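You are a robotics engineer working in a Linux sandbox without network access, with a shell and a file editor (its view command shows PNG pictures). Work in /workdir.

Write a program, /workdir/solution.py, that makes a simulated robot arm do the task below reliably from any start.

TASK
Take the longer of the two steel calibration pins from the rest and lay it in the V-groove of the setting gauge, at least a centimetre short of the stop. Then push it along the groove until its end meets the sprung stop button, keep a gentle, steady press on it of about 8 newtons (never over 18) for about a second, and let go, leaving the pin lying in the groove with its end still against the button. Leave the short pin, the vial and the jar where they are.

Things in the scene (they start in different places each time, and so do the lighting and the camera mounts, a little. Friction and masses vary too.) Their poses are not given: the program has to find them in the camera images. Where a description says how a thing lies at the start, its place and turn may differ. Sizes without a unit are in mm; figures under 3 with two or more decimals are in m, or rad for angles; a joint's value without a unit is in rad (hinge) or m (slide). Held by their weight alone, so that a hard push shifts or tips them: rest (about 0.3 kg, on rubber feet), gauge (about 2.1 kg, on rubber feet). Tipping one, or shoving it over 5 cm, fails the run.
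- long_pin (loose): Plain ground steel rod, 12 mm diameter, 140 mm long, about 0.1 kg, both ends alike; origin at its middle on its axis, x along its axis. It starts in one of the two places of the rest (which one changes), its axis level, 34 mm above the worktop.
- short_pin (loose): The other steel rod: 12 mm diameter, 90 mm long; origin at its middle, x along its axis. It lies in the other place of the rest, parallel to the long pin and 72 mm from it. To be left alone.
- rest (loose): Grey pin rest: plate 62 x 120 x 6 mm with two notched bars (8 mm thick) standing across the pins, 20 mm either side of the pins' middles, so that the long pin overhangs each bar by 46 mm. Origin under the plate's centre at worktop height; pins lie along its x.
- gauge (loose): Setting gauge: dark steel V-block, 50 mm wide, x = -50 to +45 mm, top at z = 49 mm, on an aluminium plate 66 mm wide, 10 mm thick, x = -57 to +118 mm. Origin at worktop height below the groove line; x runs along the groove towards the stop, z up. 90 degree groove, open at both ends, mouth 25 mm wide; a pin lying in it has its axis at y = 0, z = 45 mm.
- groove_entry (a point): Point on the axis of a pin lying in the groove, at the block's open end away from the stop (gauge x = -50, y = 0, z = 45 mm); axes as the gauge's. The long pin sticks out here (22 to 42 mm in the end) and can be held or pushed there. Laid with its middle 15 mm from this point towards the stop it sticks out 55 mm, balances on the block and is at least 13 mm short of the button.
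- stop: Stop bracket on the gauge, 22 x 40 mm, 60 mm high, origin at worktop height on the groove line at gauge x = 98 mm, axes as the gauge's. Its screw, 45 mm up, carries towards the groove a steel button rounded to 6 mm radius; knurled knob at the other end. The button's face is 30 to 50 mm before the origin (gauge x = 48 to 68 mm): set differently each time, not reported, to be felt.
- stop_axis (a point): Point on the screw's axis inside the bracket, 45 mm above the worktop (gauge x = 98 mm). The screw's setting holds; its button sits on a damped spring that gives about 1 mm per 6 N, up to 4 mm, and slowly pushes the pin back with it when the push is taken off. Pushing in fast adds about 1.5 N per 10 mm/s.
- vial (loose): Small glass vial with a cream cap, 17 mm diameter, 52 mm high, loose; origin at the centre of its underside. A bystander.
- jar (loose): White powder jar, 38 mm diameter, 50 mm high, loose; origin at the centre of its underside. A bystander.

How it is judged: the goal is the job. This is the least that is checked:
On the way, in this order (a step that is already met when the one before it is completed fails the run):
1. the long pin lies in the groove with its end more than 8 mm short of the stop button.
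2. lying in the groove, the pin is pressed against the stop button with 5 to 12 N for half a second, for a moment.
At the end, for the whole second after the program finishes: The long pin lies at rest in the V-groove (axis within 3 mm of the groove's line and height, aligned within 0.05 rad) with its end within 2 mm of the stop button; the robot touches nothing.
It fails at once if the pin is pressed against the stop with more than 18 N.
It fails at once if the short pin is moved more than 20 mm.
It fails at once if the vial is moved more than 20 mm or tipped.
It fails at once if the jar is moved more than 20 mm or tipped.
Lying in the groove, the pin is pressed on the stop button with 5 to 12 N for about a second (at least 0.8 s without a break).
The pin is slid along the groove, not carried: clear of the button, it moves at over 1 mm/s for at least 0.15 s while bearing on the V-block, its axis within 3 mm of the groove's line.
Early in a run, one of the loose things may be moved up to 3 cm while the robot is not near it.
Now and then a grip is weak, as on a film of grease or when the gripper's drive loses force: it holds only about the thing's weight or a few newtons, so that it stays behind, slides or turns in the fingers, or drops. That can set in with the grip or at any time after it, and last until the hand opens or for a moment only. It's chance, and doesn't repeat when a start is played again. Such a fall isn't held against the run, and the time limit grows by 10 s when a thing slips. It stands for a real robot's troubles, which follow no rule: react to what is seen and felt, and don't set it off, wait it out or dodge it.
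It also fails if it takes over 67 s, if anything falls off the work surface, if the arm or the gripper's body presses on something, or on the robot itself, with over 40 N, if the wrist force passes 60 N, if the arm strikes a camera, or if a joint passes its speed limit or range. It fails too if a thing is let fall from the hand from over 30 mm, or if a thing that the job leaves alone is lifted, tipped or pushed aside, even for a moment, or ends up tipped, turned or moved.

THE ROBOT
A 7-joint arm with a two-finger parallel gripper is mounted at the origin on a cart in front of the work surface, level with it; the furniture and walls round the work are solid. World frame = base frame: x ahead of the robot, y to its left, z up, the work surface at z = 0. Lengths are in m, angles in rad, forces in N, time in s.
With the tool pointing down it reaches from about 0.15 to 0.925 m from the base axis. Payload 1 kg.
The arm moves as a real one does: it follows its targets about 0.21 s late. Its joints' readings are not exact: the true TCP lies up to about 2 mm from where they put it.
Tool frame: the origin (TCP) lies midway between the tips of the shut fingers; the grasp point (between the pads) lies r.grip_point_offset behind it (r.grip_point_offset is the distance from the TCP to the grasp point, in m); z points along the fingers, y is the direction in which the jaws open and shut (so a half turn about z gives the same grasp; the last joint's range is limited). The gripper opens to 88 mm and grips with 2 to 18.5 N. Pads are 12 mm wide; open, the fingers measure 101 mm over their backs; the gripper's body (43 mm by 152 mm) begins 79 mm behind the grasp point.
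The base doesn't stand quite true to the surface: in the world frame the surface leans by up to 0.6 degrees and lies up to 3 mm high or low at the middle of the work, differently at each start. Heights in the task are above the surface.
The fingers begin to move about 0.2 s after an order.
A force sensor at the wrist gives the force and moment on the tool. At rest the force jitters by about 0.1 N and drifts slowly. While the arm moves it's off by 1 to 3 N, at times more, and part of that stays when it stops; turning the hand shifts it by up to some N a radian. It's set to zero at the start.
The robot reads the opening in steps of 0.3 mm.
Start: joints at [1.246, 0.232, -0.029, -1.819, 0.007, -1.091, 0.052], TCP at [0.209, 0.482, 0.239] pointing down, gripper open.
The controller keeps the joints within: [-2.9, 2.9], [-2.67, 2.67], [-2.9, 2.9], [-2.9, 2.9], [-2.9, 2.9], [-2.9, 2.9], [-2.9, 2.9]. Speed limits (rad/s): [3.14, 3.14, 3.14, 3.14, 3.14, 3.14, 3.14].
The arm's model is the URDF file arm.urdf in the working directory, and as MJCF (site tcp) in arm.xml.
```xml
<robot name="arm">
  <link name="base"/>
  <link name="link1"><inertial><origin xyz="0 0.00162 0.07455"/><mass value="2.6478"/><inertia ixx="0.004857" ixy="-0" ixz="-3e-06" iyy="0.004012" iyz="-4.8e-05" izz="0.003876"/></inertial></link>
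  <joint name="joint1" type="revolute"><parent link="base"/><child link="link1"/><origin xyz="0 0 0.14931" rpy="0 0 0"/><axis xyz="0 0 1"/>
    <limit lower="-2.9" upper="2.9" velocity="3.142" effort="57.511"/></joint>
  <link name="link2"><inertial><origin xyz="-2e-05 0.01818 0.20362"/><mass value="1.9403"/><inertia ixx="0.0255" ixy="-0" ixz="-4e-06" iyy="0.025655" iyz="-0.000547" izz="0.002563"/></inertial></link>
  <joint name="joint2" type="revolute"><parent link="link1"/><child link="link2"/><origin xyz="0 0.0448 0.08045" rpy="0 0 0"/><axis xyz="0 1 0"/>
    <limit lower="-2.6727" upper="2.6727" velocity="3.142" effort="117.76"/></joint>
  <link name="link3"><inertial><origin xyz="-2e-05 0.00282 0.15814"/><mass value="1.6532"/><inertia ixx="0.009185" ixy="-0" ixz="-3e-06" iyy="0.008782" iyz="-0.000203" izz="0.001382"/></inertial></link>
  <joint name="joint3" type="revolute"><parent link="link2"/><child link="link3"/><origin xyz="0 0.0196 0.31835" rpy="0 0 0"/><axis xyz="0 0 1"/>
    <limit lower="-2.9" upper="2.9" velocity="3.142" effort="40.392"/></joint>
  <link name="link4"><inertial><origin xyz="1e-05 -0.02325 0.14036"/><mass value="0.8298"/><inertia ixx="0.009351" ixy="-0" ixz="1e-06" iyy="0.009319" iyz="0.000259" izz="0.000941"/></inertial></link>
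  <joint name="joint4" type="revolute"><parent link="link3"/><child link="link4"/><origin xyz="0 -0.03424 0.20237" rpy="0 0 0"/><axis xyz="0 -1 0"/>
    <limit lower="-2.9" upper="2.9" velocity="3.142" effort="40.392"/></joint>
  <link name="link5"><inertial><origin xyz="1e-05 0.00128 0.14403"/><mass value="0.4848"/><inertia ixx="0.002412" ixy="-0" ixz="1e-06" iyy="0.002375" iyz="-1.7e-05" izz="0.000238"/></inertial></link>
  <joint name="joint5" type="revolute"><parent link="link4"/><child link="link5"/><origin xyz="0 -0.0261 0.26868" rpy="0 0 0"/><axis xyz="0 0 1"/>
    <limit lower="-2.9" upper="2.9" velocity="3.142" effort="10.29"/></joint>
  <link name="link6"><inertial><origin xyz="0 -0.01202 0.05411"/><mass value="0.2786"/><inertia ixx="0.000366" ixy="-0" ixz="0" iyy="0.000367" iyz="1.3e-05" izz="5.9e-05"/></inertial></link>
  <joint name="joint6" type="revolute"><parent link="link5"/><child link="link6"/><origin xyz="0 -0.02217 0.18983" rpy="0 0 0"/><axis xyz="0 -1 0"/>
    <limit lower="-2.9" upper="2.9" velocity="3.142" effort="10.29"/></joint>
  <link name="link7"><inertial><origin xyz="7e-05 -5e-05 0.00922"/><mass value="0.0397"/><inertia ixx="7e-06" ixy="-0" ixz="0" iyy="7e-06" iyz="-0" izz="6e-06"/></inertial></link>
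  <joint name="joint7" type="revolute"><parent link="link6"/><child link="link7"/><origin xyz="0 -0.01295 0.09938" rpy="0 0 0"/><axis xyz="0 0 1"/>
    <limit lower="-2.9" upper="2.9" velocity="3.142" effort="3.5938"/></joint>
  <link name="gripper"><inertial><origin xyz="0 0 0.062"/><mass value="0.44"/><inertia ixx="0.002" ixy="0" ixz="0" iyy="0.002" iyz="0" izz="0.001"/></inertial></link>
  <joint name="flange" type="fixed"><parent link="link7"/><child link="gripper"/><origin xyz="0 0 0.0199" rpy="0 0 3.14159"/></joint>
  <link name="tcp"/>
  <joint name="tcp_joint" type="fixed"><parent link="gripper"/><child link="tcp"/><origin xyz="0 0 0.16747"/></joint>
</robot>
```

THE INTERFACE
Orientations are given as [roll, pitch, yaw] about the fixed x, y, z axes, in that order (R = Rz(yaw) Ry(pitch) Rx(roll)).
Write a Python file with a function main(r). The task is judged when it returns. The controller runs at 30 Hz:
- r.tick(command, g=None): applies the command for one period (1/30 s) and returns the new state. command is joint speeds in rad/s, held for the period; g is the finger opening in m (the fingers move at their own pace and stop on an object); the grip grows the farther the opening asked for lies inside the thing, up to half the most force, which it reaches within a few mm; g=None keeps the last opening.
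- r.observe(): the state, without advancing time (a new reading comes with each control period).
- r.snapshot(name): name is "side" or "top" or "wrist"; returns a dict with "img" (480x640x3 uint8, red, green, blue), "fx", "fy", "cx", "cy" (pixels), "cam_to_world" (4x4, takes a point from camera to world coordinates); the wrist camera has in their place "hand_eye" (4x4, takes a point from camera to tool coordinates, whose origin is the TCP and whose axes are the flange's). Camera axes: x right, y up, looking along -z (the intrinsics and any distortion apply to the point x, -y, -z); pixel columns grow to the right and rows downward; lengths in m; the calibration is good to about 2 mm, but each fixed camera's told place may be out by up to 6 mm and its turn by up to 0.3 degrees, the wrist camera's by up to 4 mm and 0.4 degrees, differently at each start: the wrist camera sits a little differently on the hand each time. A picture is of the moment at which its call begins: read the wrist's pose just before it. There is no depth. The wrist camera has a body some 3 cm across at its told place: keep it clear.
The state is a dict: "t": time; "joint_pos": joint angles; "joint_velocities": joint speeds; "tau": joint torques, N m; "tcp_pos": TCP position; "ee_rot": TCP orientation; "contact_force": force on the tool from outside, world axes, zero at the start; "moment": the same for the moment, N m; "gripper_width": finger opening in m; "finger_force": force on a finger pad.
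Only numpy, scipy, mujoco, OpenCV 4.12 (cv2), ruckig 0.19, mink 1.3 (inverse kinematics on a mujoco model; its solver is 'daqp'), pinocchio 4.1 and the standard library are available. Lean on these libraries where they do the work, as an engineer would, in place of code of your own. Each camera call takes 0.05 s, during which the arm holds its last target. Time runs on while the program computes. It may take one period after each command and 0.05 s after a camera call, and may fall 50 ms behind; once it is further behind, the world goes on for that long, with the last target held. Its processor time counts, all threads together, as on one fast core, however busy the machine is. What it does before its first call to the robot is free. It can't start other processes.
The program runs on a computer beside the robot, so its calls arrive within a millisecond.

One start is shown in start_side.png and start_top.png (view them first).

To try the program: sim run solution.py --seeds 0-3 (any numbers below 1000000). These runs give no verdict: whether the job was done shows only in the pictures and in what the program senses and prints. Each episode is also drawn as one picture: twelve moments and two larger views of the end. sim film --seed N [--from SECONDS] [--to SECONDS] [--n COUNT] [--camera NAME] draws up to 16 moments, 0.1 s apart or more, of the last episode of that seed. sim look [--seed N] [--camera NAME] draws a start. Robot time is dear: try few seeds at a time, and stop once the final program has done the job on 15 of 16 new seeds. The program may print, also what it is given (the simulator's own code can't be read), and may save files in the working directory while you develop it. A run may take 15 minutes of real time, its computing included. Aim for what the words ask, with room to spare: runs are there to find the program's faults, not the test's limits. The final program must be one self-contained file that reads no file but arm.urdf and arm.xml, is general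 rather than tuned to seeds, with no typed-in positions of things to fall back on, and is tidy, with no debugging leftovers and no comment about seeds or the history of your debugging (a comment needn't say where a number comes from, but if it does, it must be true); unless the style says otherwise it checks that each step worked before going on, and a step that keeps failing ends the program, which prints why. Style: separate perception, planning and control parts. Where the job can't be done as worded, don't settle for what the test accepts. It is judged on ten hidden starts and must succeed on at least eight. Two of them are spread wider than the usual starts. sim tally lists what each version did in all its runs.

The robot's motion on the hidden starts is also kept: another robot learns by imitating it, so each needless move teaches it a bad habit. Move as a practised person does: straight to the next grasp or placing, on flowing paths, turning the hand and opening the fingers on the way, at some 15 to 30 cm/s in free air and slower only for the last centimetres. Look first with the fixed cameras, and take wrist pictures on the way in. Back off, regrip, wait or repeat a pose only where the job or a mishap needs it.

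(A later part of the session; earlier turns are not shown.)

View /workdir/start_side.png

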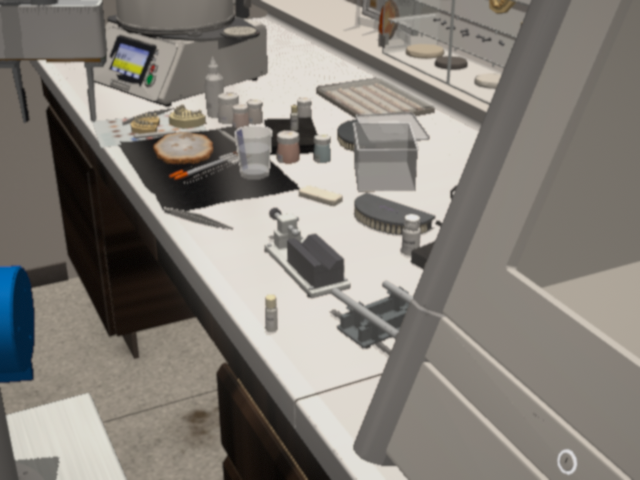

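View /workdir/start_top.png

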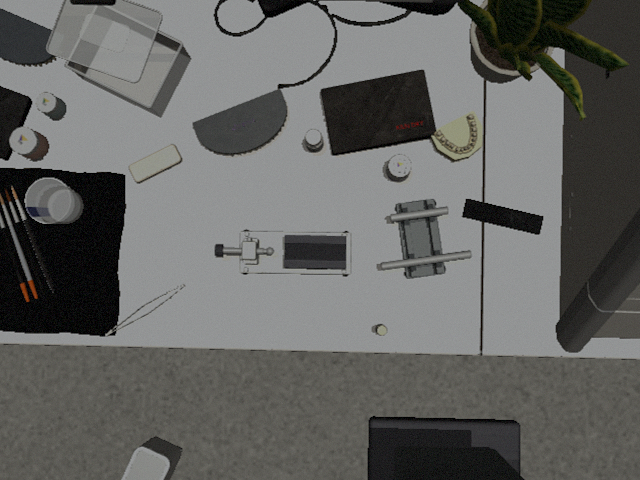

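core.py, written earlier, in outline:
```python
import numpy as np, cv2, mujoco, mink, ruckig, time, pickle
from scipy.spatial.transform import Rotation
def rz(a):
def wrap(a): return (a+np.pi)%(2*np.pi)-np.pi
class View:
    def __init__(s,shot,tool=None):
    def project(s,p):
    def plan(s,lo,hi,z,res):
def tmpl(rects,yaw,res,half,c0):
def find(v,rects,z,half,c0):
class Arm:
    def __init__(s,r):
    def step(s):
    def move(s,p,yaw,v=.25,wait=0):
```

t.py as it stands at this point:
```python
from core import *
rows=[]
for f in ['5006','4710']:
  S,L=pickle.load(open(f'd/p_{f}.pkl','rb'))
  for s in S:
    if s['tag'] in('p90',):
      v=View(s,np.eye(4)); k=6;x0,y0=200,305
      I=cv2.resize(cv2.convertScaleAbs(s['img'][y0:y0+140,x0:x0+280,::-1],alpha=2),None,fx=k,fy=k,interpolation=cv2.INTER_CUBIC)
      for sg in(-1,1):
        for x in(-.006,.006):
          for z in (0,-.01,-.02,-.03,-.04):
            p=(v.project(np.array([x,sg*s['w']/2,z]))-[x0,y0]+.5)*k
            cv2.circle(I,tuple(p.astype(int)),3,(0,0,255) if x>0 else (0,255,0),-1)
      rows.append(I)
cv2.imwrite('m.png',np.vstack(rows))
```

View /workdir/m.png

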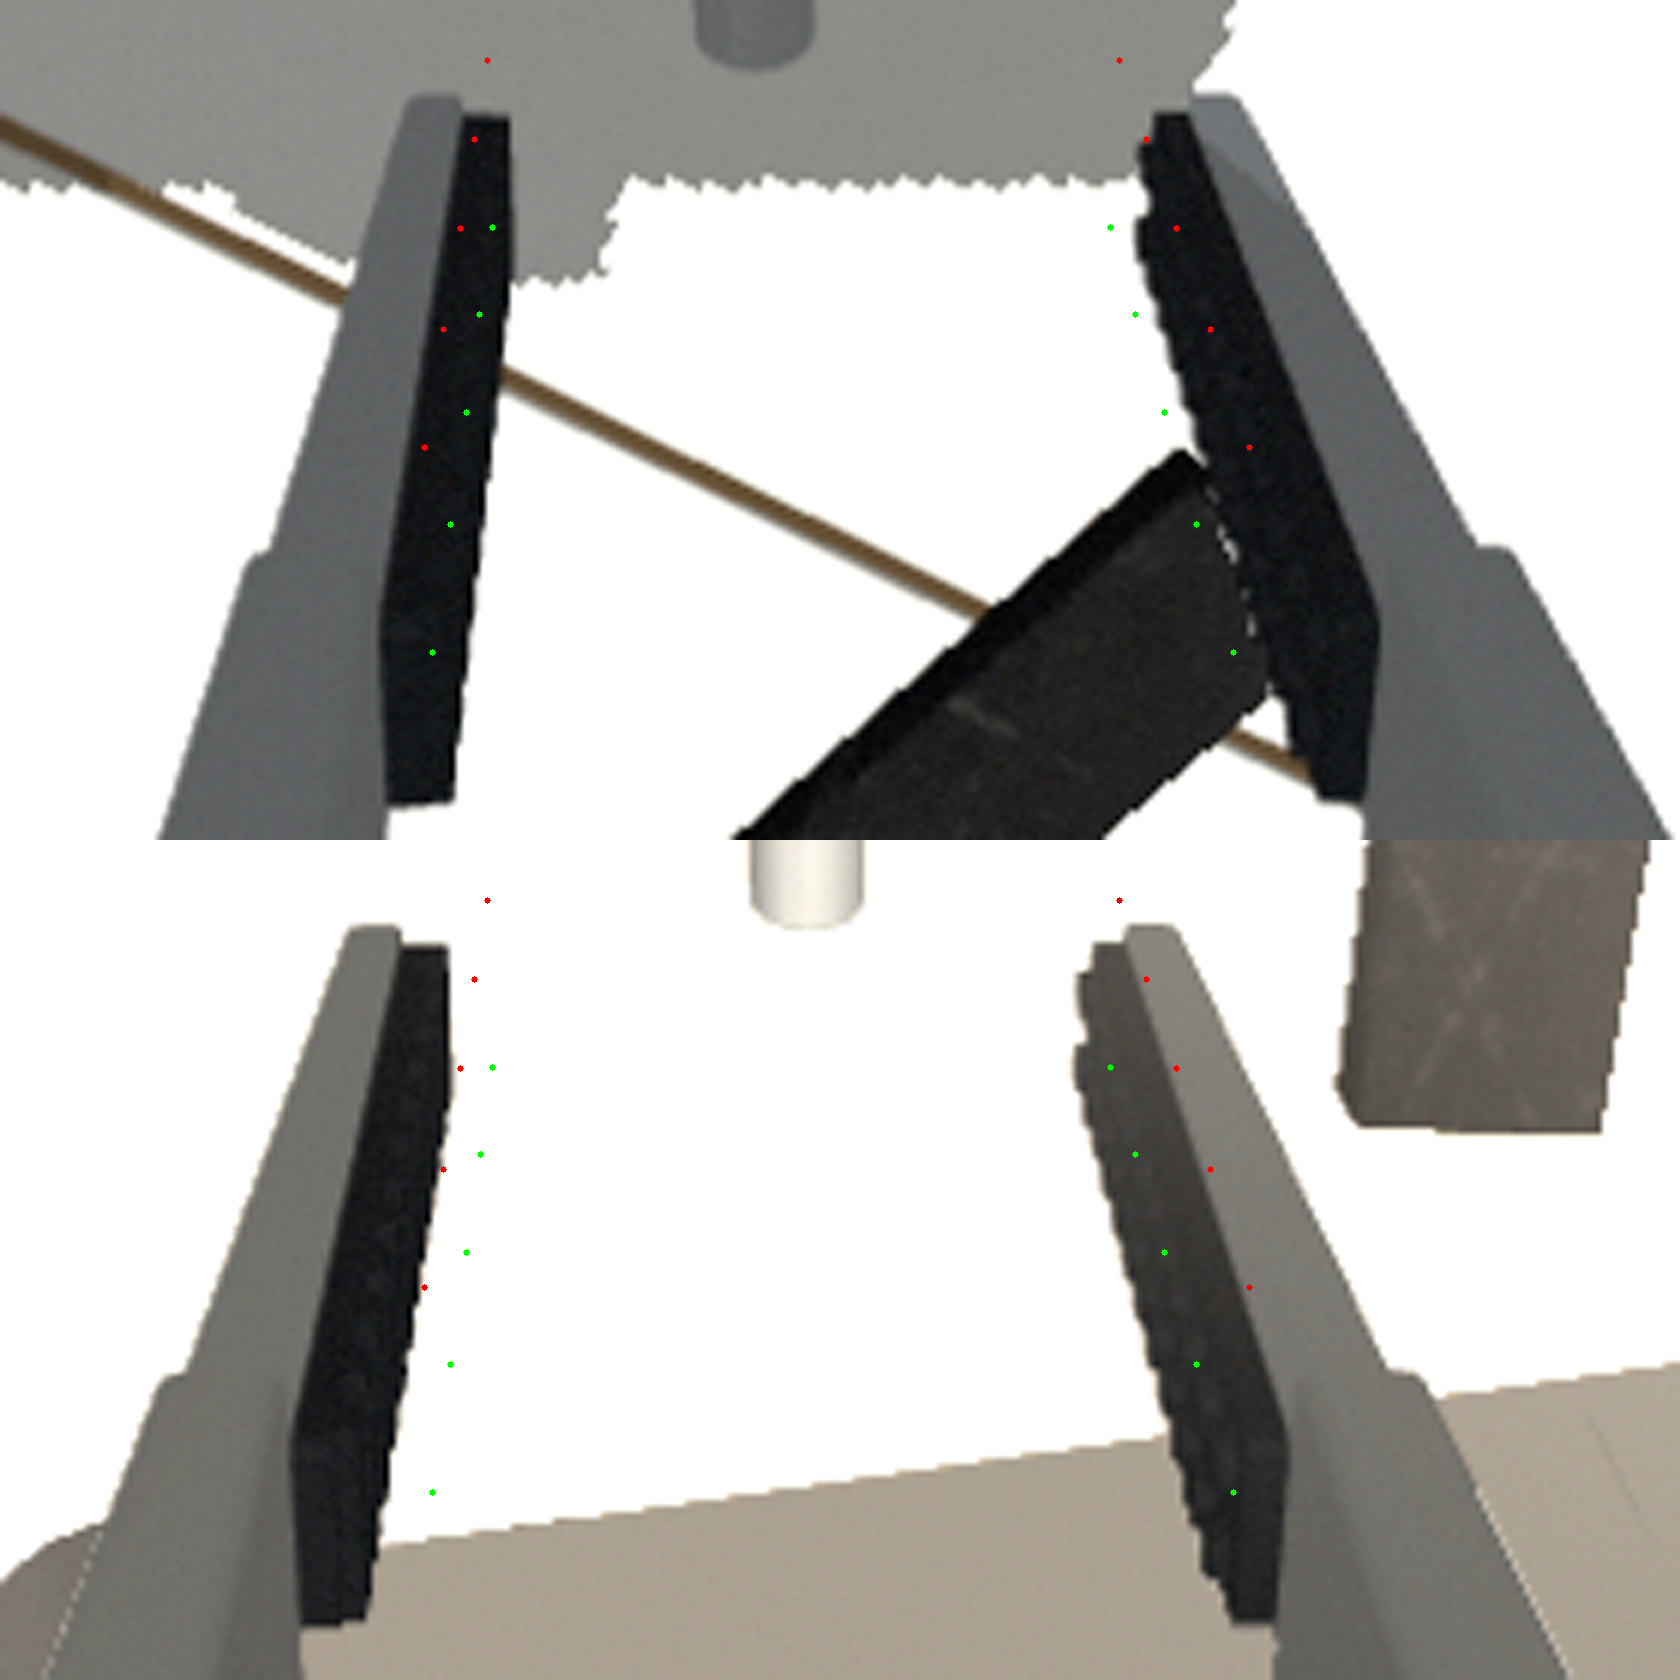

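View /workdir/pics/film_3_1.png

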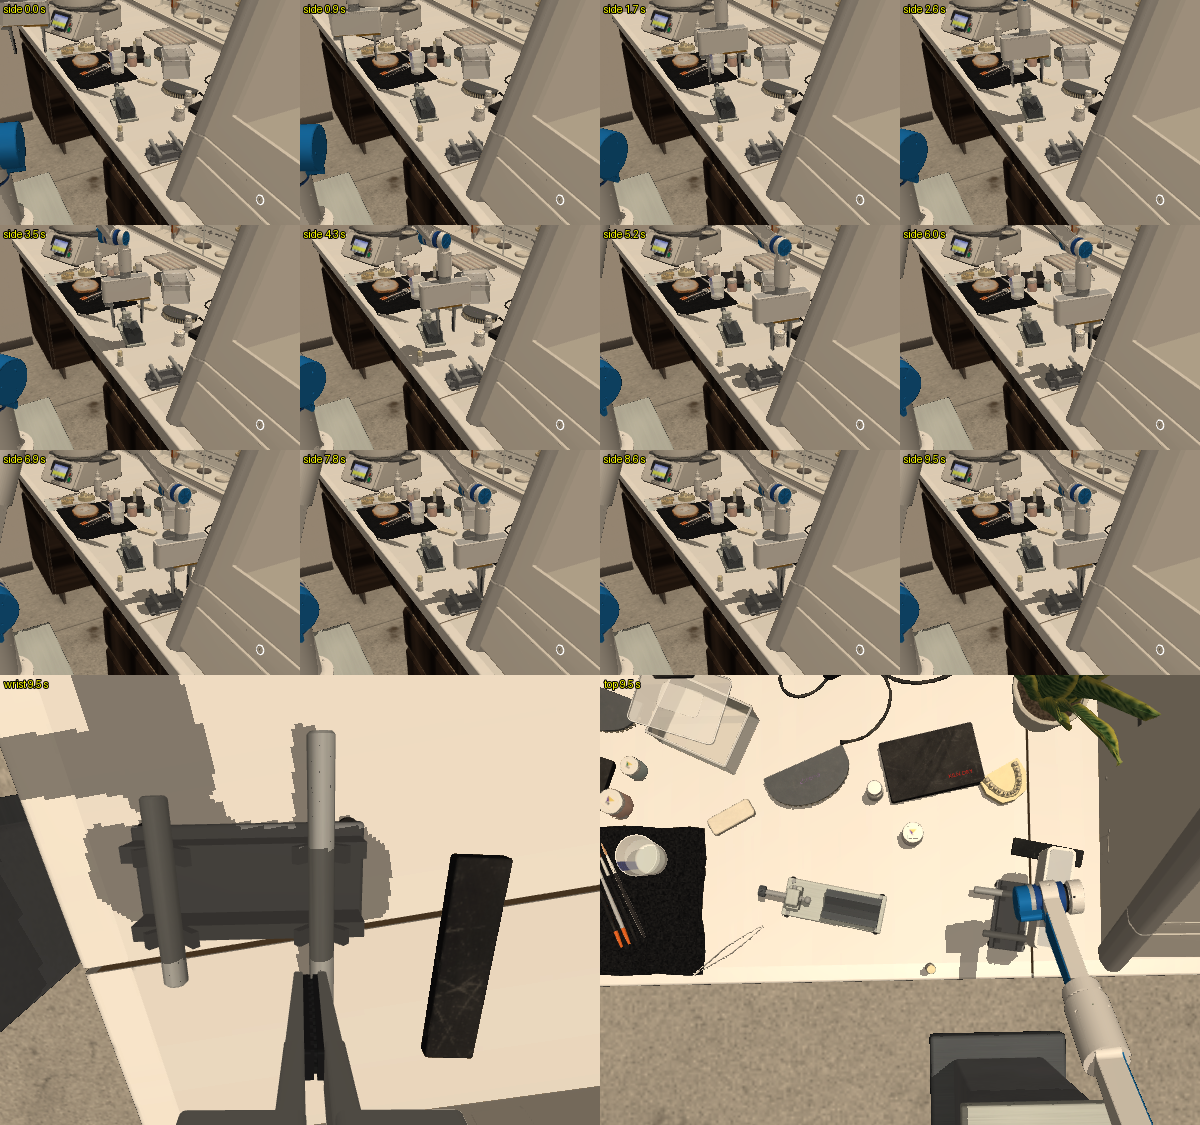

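```bash
cd /workdir; mkdir -p looks; for s in $(seq 0 29); do f=$(sim look --seed $s --camera wrist | awk '{print $2}'); mv $f looks/w$s.png; done
for s in $(seq 0 39); do f=$(sim look --seed $s --camera top | awk '{print $2}'); mv $f looks/t$s.png; done
python3 -c "
import cv2,numpy as np
I=[cv2.imread(f'looks/t{i}.png')[110:360,140:580] for i in range(6,38)]
cv2.imwrite('m.png',cv2.convertScaleAbs(np.vstack([np.hstack(I[i:i+4]) for i in range(0,32,4)]),alpha=1.4))"
cat > t.py <<'E'
from core import *
np.set_printoptions(precision=1,suppress=True)
S,L=pickle.load(open('d/p_5006.pkl','rb')); s=[x for x in S if x['tag']=='p90'][0]; v=View(s,np.eye(4))
Lf=[(405,100),(272,545),(410,95),(458,95),(461,120),(383,590),(390,803),(452,801),(512,230),(465,115),(508,115),(243,570),(160,838)]
Rt=[(1240,102),(1476,543),(1234,95),(1192,93),(1192,118),(1378,600),(1362,802),(1318,799),(1135,235),(1188,113),(1155,113),(1515,565),(1672,838)]
def ray(p): 
    d=v.R@np.linalg.solve(v.K,[p[0]/6-.5+200,p[1]/6-.5+305,1]); return d
for a,b in zip(Lf,Rt):
  o=[]
  for x in (.005,-.005):
    A=v.c+ray(a)*(x-v.c[0])/ray(a)[0];B=v.c+ray(b)*(x-v.c[0])/ray(b)[0]
    o+=[((B[1]-A[1])/2-.02)*1e3,(A[2]+B[2])*500,(A[1]+B[1])*500]
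  print(a,np.array(o))
E
python3 t.py
```

View /workdir/m.png

```text
(405, 100) [ 5.9 -3.4  1.   9.3 15.2  2.1]
(272, 545) [  7.9 -46.    1.4  11.5 -32.9   2.5]
(410, 95) [ 5.7 -2.6  1.   9.  16.   2.1]
(458, 95) [ 2.9 -2.5  1.3  5.9 16.2  2.3]
(461, 120) [ 2.4 -5.7  1.2  5.3 12.6  2.2]
(383, 590) [  2.4 -49.5   1.4   5.3 -36.9   2.5]
(390, 803) [ -0.4 -62.1   0.4   2.2 -51.2   1.4]
(452, 801) [ -2.5 -62.    0.8  -0.2 -51.    1.8]
(512, 230) [ -2.4 -18.8   0.3  -0.2  -2.2   1.3]
(465, 115) [ 2.2 -5.1  1.2  5.1 13.3  2.3]
(508, 115) [-0.1 -5.1  1.5  2.5 13.3  2.6]
(243, 570) [  9.1 -47.6   1.6  12.9 -34.8   2.7]
(160, 838) [ 10.  -64.    1.9  13.9 -53.3   3. ]
```

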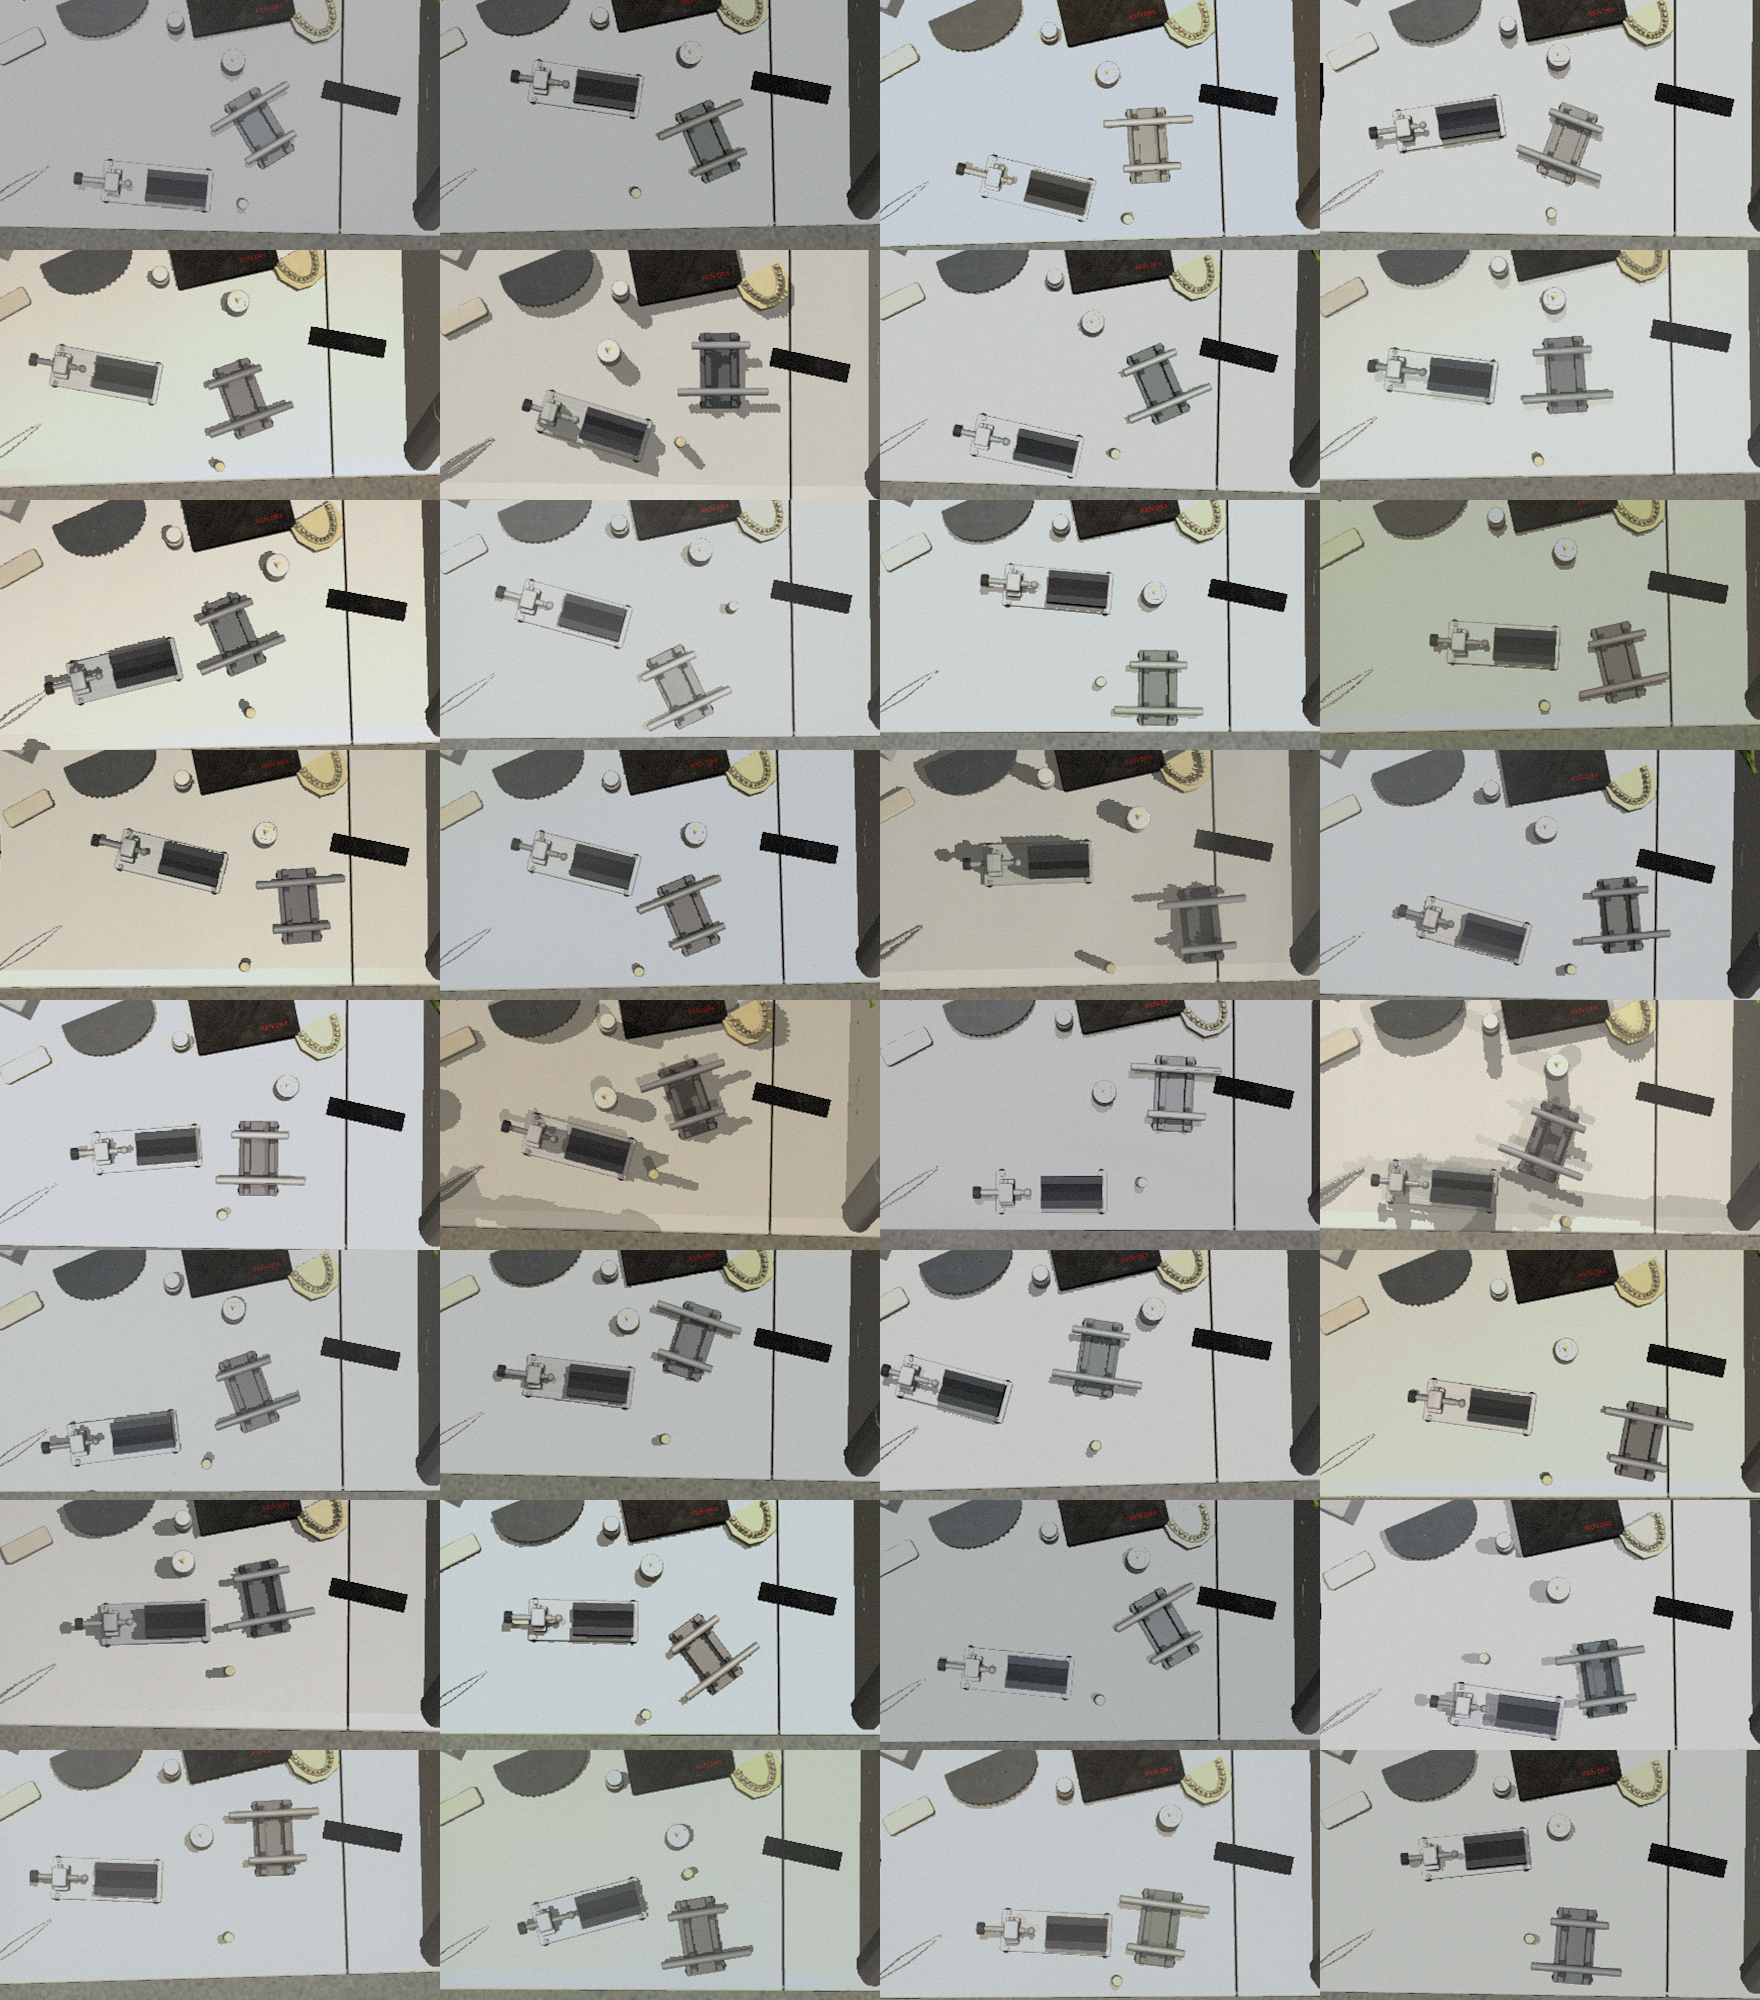

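```bash
cd /workdir; (for s in $(seq 40 159); do f=$(sim look --seed $s --camera top | awk '{print $2}'); mv $f looks/t$s.png; done)
cat > part0.py <<'E'
"""Lay the long calibration pin in the gauge's V-groove and press it gently against the stop.

The file has four parts: perception (pictures to poses), planning (poses to hand poses),
control (hand poses to joint speeds) and the job, which runs the steps and checks each one.
Lengths are in m, angles in rad, forces in N.
"""
from dataclasses import dataclass, replace

import cv2
import mink
import mujoco
import numpy as np
import ruckig
from scipy.spatial.transform import Rotation

cv2.setNumThreads(1)

MM = 1e-3
UP = np.array([0.0, 0.0, 1.0])

PIN_LENGTH, SHORT_PIN_LENGTH, PIN_RADIUS = 140 * MM, 90 * MM, 6 * MM
REST_PIN_Y, REST_PIN_Z = 36 * MM, 34 * MM
ENTRY_X, BLOCK_END_X, BLOCK_HALF_WIDTH, BLOCK_TOP = -50 * MM, 45 * MM, 25 * MM, 49 * MM
GROOVE_HALF_WIDTH, GROOVE_Z = 12.5 * MM, 45 * MM
BUTTON_NEAREST, BUTTON_FARTHEST = 48 * MM, 68 * MM
VIAL_RADIUS, VIAL_HEIGHT, JAR_RADIUS, JAR_HEIGHT = 8.5 * MM, 52 * MM, 19 * MM, 50 * MM
PAD_HALF_WIDTH, FINGER_THICKNESS = 6 * MM, 7 * MM


class Failure(Exception):
    """The job cannot go on; the message says why."""


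def rot_z(angle):
    c, s = np.cos(angle), np.sin(angle)
    return np.array([[c, -s, 0.0], [s, c, 0.0], [0.0, 0.0, 1.0]])


def wrap(angle):
    return (angle + np.pi) % (2 * np.pi) - np.pi


@dataclass(frozen=True)
class Pose:
    """A place with a heading. A positive dip lowers the end that the heading points to."""
    pos: np.ndarray
    yaw: float
    dip: float = 0.0

    @property
    def axis(self):
        return rot_z(self.yaw) @ [np.cos(self.dip), 0.0, -np.sin(self.dip)]

    def point(self, x=0.0, y=0.0, z=0.0):
        """World point at an offset in the level frame of this pose."""
        return self.pos + rot_z(self.yaw) @ [x, y, z]

    def local(self, points):
        """World points in the level frame of this pose."""
        return (points - self.pos) @ rot_z(self.yaw)

    def shifted(self, x=0.0, y=0.0, z=0.0):
        return replace(self, pos=self.point(x, y, z))

    def reversed(self):
        return Pose(self.pos, wrap(self.yaw + np.pi), -self.dip)


E
cat > part1.py <<'E'
# ---------------------------------------------------------------------------------------------
# Perception
# ---------------------------------------------------------------------------------------------

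WORK_AREA = Pose(np.array([0.55, 0.25, 0.0]), 0.0), (0.27, 0.38)   # centre and half sizes searched
EDGE_FLOOR = 0.015       # relative brightness change per pixel below which an edge counts little


def gradients(gray, blur):
    """Brightness gradient per pixel, relative to the brightness of the neighbourhood."""
    smooth = cv2.GaussianBlur(gray, (0, 0), blur)
    level = 8 * (cv2.blur(gray, (15, 15)) + 10)
    return [cv2.Sobel(smooth, cv2.CV_32F, dx, 1 - dx) / level for dx in (1, 0)]


def edge_match(across, along):
    """Near 1 on a clear edge that runs the expected way, near 0 elsewhere."""
    return across ** 2 / (across ** 2 + 6 * along ** 2 + EDGE_FLOOR ** 2)


class View:
    """One picture with its pinhole model."""

    def __init__(self, shot, cam_to_world):
        self.rgb = shot["img"]
        self.gray = cv2.cvtColor(self.rgb, cv2.COLOR_RGB2GRAY).astype(np.float32)
        self.gradient = cv2.merge(gradients(self.gray, 0.8))
        self.eye = cam_to_world[:3, 3]
        intrinsics = np.array([[shot["fx"], 0, shot["cx"]], [0, shot["fy"], shot["cy"]], [0, 0, 1]])
        self.rays = intrinsics @ (cam_to_world[:3, :3] * [1, -1, -1]).T

    def project(self, points):
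        h = (points - self.eye) @ self.rays.T
        return h[..., :2] / h[..., 2:]

    def project_edges(self, points, tangents):
        """Pixels of edge points and the edges' unit normals in the picture."""
        pixels = self.project(points)
        d = self.project(points + MM * tangents) - pixels
        return pixels, d[..., ::-1] * [-1, 1] / (np.linalg.norm(d, axis=-1, keepdims=True) + 1e-9)

    def gradient_at(self, pixels, normals):
        """Gradient across and along edges, for a 2-D array of pixels."""
        g = cv2.remap(self.gradient, pixels.astype(np.float32), None, cv2.INTER_LINEAR)
        return (g[..., 0] * normals[..., 0] + g[..., 1] * normals[..., 1],
                g[..., 0] * normals[..., 1] - g[..., 1] * normals[..., 0])

    def contains(self, pixels):
        return np.all((pixels > 3) & (pixels < np.array(self.gray.shape[::-1]) - 4), axis=-1)

    def plan(self, centre, half_sizes, step, image=None):
        """The picture resampled on the level plane through centre: x along columns, y along rows."""
        half = np.round(np.array(half_sizes) / step).astype(int)
        axes = rot_z(centre.yaw)[:, :2] * step
        homography = self.rays @ np.column_stack([axes, centre.pos - axes @ half - self.eye])
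        return cv2.warpPerspective(self.gray if image is None else image, homography, tuple(2 * half + 1),
                                   flags=cv2.INTER_LINEAR | cv2.WARP_INVERSE_MAP,
                                   borderMode=cv2.BORDER_REPLICATE)


def best_cell(scores, centre, step):
    """Highest score of a map whose middle lies at centre, and the pose it belongs to."""
    _, score, _, cell = cv2.minMaxLoc(scores)
    return score, centre.shifted(*(np.array(cell) - np.array(scores.shape[::-1]) // 2) * step)


def sample_segments(segments, spacing):
    """Points and tangents along straight edges given by their ends."""
    points, tangents = [], []
    for a, b in np.asarray(segments, float):
        length = np.linalg.norm(b - a)
        n = max(2, round(length / spacing))
        points.append(a + np.outer((np.arange(n) + 0.5) / n, b - a))
        tangents.append(np.tile((b - a) / length, (n, 1)))
    return np.vstack(points), np.vstack(tangents)


def fit_outline(view, outline, start, spread, reaches=(4, 3, 2, 1.5, 1.5)):
    """Fit the parameters of outline(p) -> (points, tangents) to the edges of a picture.

    spread is how far each parameter is expected to lie from start. Returns the parameters and
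    how well each point lies on an edge, from 0 to 1 (NaN outside the picture).
    """
    start, spread = np.asarray(start, float), np.asarray(spread, float)
    p = start.copy()
    for reach in reaches:
        pixels, normals = view.project_edges(*outline(p))
        offsets = np.arange(-reach - 0.5, reach + 0.6, 0.5)
        across, along = view.gradient_at(pixels[:, None] + offsets[:, None] * normals[:, None], normals[:, None])
        size, match = np.abs(across), edge_match(across, along)[:, 1:-1]
        peaks = (size[:, 1:-1] >= size[:, :-2]) & (size[:, 1:-1] > size[:, 2:])
        merit = peaks * match * np.exp(-0.5 * (offsets[1:-1] / reach) ** 2)
        rows, k = np.arange(len(pixels)), merit.argmax(axis=1)
        before, peak, after = size[rows, k], size[rows, k + 1], size[rows, k + 2]
        miss = offsets[k + 1] + np.clip(0.25 * (after - before) / (np.abs(2 * peak - before - after) + 1e-9), -0.5, 0.5)
        seen = view.contains(pixels)
        trust = (peaks * match)[rows, k] * seen
        slopes = np.column_stack([((view.project(outline(p + 0.01 * d)[0]) - pixels) * normals).sum(axis=1) / 0.01
                                  for d in np.diag(spread)])
        change = np.zeros(len(p))
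        for _ in range(3):
            weights = trust / (1 + ((miss - slopes @ change) / (reach / 3)) ** 2)
            change = np.linalg.solve(slopes.T * weights @ slopes + np.eye(len(p)),
                                     slopes.T * weights @ miss - (p - start) / spread)
        p = p + change * spread
    return p, np.where(seen, trust * np.exp(-0.5 * (miss - slopes @ change) ** 2), np.nan)


def mean_support(support):
    """Mean over the points in the picture; zero when most of them lie outside it."""
    seen = ~np.isnan(support)
    return float(support[seen].mean()) if seen.mean() > 0.4 else 0.0


def search_bars(view, centre, yaws, reach, length, half_widths, step):
    """Best match, for each heading, of a level outline made of parallel edges and two ends."""
    half_length = round(length / 2 / step)
    rows = [round(w / step) for w in half_widths]
    margin = np.array([half_length, max(rows)]) + 3
    span = np.round(np.array(reach) / step).astype(int)
    found = []
    for yaw in yaws:
        frame = replace(centre, yaw=yaw)
        gx, gy = gradients(view.plan(frame, (span + margin) * step, step), 0.8)
        sides = cv2.blur(edge_match(gy, gx), (2 * half_length + 1, 1))
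        ends = cv2.blur(edge_match(gx, gy), (1, 2 * max(rows) - 1))

        def window(image, dx, dy):
            x, y = margin + [dx, dy]
            return image[y:y + 2 * span[1] + 1, x:x + 2 * span[0] + 1]

        scores = 0.75 * np.mean([window(sides, 0, s * row) for row in rows for s in (-1, 1)], axis=0)
        scores += 0.25 * np.mean([window(ends, s * half_length, 0) for s in (-1, 1)], axis=0)
        found.append(best_cell(scores.astype(np.float32), frame, step))
    return [pose for _, pose in sorted(found, key=lambda f: -f[0])]


# The pins

PIN_SIDE_SAMPLES = np.linspace(-0.47, 0.47, 36)
PIN_RIM_SAMPLES = np.linspace(-0.9, 0.9, 7)


def pin_outline(eye, centre, axis, length=PIN_LENGTH):
    """Silhouette of a pin: its two sides, then the rims of its rear and front ends."""
    toward = eye - centre
    along = toward @ axis
    distance = np.linalg.norm(toward - along * axis)
    toward = (toward - along * axis) / distance
    side = np.cross(axis, toward)
    line = centre + np.outer(PIN_SIDE_SAMPLES * length, axis) + toward * PIN_RADIUS ** 2 / distance
    points = [line + PIN_RADIUS * side, line - PIN_RADIUS * side]
    tangents = [np.tile(axis, (2 * len(line), 1))]
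    cos, sin = np.cos(PIN_RIM_SAMPLES)[:, None], np.sin(PIN_RIM_SAMPLES)[:, None]
    for end in (-1, 1):
        rim = toward if end * along < length / 2 else -toward
        points.append(centre + end * (length / 2 - 0.2 * MM) * axis + (PIN_RADIUS - 0.5 * MM) * (cos * rim + sin * side))
        tangents.append(cos * side - sin * rim)
    return np.vstack(points), np.vstack(tangents)


def pin_quality(support):
    n, m = 2 * len(PIN_SIDE_SAMPLES), len(PIN_RIM_SAMPLES)
    return 0.7 * mean_support(support[:n]) + 0.15 * (mean_support(support[n:n + m]) + mean_support(support[n + m:]))


def fit_pin(view, guess, height_spread, dip_spread, length=PIN_LENGTH):
    """Refine a pin's pose; returns the quality of the fit and the pose."""
    ray = (guess.pos - view.eye) / (guess.pos - view.eye)[2]

    def pose(p):
        return Pose(guess.point(p[0], p[1]) + p[2] * ray, guess.yaw + p[3], guess.dip + p[4])

    def outline(p):
        pin = pose(p)
        return pin_outline(view.eye, pin.pos, pin.axis, length)

    p, support = fit_outline(view, outline, np.zeros(5), [5 * MM, 5 * MM, height_spread, 0.05, dip_spread])
    return pin_quality(support), pose(p)


def find_level_pin(view, guess, reach, turn):
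    """The long pin, lying level near a guess, in a wrist picture: quality and pose."""
    yaws = guess.yaw + np.arange(-turn, turn + 1e-6, 0.025)
    candidates = search_bars(view, guess, yaws, reach, PIN_LENGTH, [PIN_RADIUS], 1 * MM)
    return max((fit_pin(view, c, 4 * MM, 0.002) for c in candidates[:3]), key=lambda f: f[0])


# The gauge

def block_edges():
    """The V-block's upper edges in the gauge's frame."""
    profile = [(-BLOCK_HALF_WIDTH, BLOCK_TOP), (-GROOVE_HALF_WIDTH, BLOCK_TOP), (0, BLOCK_TOP - GROOVE_HALF_WIDTH),
               (GROOVE_HALF_WIDTH, BLOCK_TOP), (BLOCK_HALF_WIDTH, BLOCK_TOP)]
    segments = [((ENTRY_X, y, z), (BLOCK_END_X, y, z)) for y, z in profile if y]
    segments += [((x, *a), (x, *b)) for x in (ENTRY_X, BLOCK_END_X) for a, b in zip(profile, profile[1:])]
    return sample_segments(segments, 3 * MM)


BLOCK_EDGES = block_edges()
BLOCK_MIDDLE = (ENTRY_X + BLOCK_END_X) / 2


def fit_gauge(view, guess, height_spread):
    """Refine the gauge's pose on its V-block; returns the quality of the fit and the pose."""
    def outline(p):
        turn = rot_z(p[3]).T
        return p[:3] + BLOCK_EDGES[0] @ turn, BLOCK_EDGES[1] @ turn

    p, support = fit_outline(view, outline, [*guess.pos, guess.yaw], [5 * MM, 5 * MM, height_spread, 0.05])
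    return mean_support(support), Pose(p[:3], p[3])


def find_gauge(view, guess, reach, turn, height_spread=4 * MM):
    """The gauge near a guess: quality and pose."""
    yaws = guess.yaw + np.arange(-turn, turn + 1e-6, 0.03)
    tops = search_bars(view, guess.shifted(BLOCK_MIDDLE, 0, BLOCK_TOP), yaws, (reach, reach), BLOCK_END_X - ENTRY_X,
                       [GROOVE_HALF_WIDTH, BLOCK_HALF_WIDTH], 1.25 * MM)
    return max((fit_gauge(view, top.shifted(-BLOCK_MIDDLE, 0, -BLOCK_TOP), height_spread) for top in tops[:2]),
               key=lambda f: f[0])


# The whole scene from above

SURVEY_STEP = 2.5 * MM
BLOCK_PATCHES = [(0, 0, 47.5, 25, 0.3)]          # x, y, half length, half width (mm) and shade
REST_PATCHES = [(0, 0, 31, 60, 0.5), (0, 36, 70, 6, 0.65), (0, -36, 45, 6, 0.65)]
KNOB_TO_BUTTON = 85 * MM


def shade_template(patches, yaw, half_size):
    """Grey patches on a white ground, as the survey's plan shows them."""
    cells = round(half_size / SURVEY_STEP)
    grid = np.arange(-cells, cells + 1) * SURVEY_STEP / MM
    x, y, _ = np.moveaxis(np.dstack([*np.meshgrid(grid, grid), np.zeros((len(grid),) * 2)]) @ rot_z(yaw), -1, 0)
    template = np.ones(x.shape, np.float32)
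    for px, py, half_x, half_y, shade in patches:
        template[(abs(x - px) < half_x) & (abs(y - py) < half_y)] = shade
    return cv2.GaussianBlur(template, (0, 0), 0.7)


BLOCK_TEMPLATES = [(a, shade_template(BLOCK_PATCHES, a, 60 * MM)) for a in np.radians(np.arange(0, 180, 10))]
REST_TEMPLATES = [(a, shade_template(REST_PATCHES, a, 80 * MM)) for a in np.radians(np.arange(0, 360, 8))]


def match_templates(view, templates, height, count):
    """The best few separate places in the work area where one of the templates fits."""
    area = WORK_AREA[0].shifted(z=height)
    plan = view.plan(area, WORK_AREA[1], SURVEY_STEP)
    scores = np.array([cv2.matchTemplate(plan, template, cv2.TM_CCOEFF_NORMED) for _, template in templates])
    best, found = scores.max(axis=0), []
    for _ in range(count):
        score, pose = best_cell(best, area, SURVEY_STEP)
        cell = cv2.minMaxLoc(best)[3]
        found.append((score, replace(pose, yaw=templates[scores[:, cell[1], cell[0]].argmax()][0])))
        cv2.circle(best, cell, round(60 * MM / SURVEY_STEP), -1, -1)
    return found


def find_knob(view, gauge):
    """How clearly the screw's dark knob shows on the gauge's axis, and the button's x that follows."""
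    middle = (BUTTON_NEAREST + BUTTON_FARTHEST) / 2 + KNOB_TO_BUTTON
    step, template = 0.5 * MM, np.ones((57, 41), np.float32)
    template[10:47, 9:32] = 0
    plan = view.plan(gauge.shifted(middle, 0, GROOVE_Z), (26 * MM, 15 * MM), step)
    scores = cv2.matchTemplate(plan, cv2.GaussianBlur(template, (0, 0), 2), cv2.TM_CCOEFF_NORMED)
    score, knob = best_cell(scores, gauge.shifted(middle), step)
    return score, gauge.local(knob.pos)[0] - KNOB_TO_BUTTON


def survey_gauge(view):
    """The gauge anywhere in the work area: quality and pose."""
    found = []
    for _, top in match_templates(view, BLOCK_TEMPLATES, BLOCK_TOP, 4):
        quality, gauge = find_gauge(view, top.shifted(-BLOCK_MIDDLE, 0, -BLOCK_TOP), 8 * MM, 0.12, 0.1 * MM)
        for way in (gauge, gauge.shifted(2 * BLOCK_MIDDLE).reversed()):
            found.append((quality + find_knob(view, way)[0], way))
    quality, gauge = max(found, key=lambda f: f[0])
    return quality / 2, gauge


def survey_rest(view):
    """The rest anywhere in the work area, its y axis towards the long pin: quality and pose."""
    found = []
    for score, guess in match_templates(view, REST_TEMPLATES, 0.02, 2):
        middle = guess.pos + (guess.pos - view.eye) * (REST_PIN_Z - 0.02) / (0.02 - view.eye[2])
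        for way in (Pose(middle, guess.yaw), Pose(middle, guess.yaw).reversed()):
            yaws = way.yaw + np.arange(-0.16, 0.17, 0.04)
            bar = search_bars(view, way.shifted(y=REST_PIN_Y), yaws, (0.02, 0.02), PIN_LENGTH, [PIN_RADIUS], 1.5 * MM)[0]
            quality, pin = fit_pin(view, bar, 0.1 * MM, 0.001)
            other, _ = fit_pin(view, pin.shifted(y=-2 * REST_PIN_Y), 0.1 * MM, 0.001, SHORT_PIN_LENGTH)
            found.append(((score + quality + other) / 3, pin.shifted(0, -REST_PIN_Y, -REST_PIN_Z)))
    return max(found, key=lambda f: f[0])


E
cat > t.py <<'E'
exec(open('part0.py').read()+open('part1.py').read())
import pickle,time
D=pickle.load(open('d/p0.pkl','rb'))['top']
out=[];R=[]
for i in range(160):
    v=View(dict(D,img=cv2.imread(f'looks/t{i}.png')[...,::-1].copy()),D['cam_to_world'])
    t=time.time();qg,g=survey_gauge(v);t1=time.time();qr,r=survey_rest(v);t2=time.time();k,b=find_knob(v,g)
    R.append((i,qg,g.yaw,k,b*1e3,qr,t1-t,t2-t1,*r.pos[:2],*g.pos[:2]))
    I=cv2.convertScaleAbs(v.rgb[...,::-1],alpha=1.4)
    pin=r.shifted(0,REST_PIN_Y,REST_PIN_Z)
    for p in (pin.point(.07),pin.point(-.07),g.point(-.05,0,.045),g.point(b,0,.045)): cv2.circle(I,tuple(np.round(v.project(p)).astype(int)),2,(0,0,255),-1)
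    I=I[110:360,140:580].copy(); cv2.putText(I,'%d %.2f %.2f'%(i,qg,qr),(5,20),0,.6,(0,0,255),2); out.append(I)
R=np.array(R);np.set_printoptions(precision=3,suppress=True,linewidth=200)
print(np.percentile(R,[0,2,10,50,90,98,100],axis=0))
w=list(np.argsort(R[:,1])[:8])+list(np.argsort(R[:,5])[:16])
cv2.imwrite('m.png',np.vstack([np.hstack([out[j] for j in w[i:i+4]]) for i in range(0,24,4)]))
E
python3 t.py
```

View /workdir/m.png

```text
[[  0.      0.727   1.27    0.745  45.5     0.341   0.045   0.077   0.445   0.055   0.422   0.262]
 [  3.18    0.737   1.283   0.789  46.5     0.364   0.046   0.079   0.449   0.063   0.431   0.272]
 [ 15.9     0.78    1.332   0.836  49.      0.408   0.05    0.088   0.461   0.094   0.454   0.293]
 [ 79.5     0.85    1.535   0.911  57.      0.671   0.069   0.117   0.511   0.185   0.511   0.338]
 [143.1     0.893   1.787   0.941  64.55    0.719   0.077   0.13    0.582   0.271   0.582   0.379]
 [155.82    0.906   1.855   0.95   67.32    0.739   0.085   0.137   0.622   0.344   0.614   0.401]
 [159.      0.924   1.866   0.961  68.5     0.762   0.094   0.15    0.63    0.376   0.621   0.447]]
```

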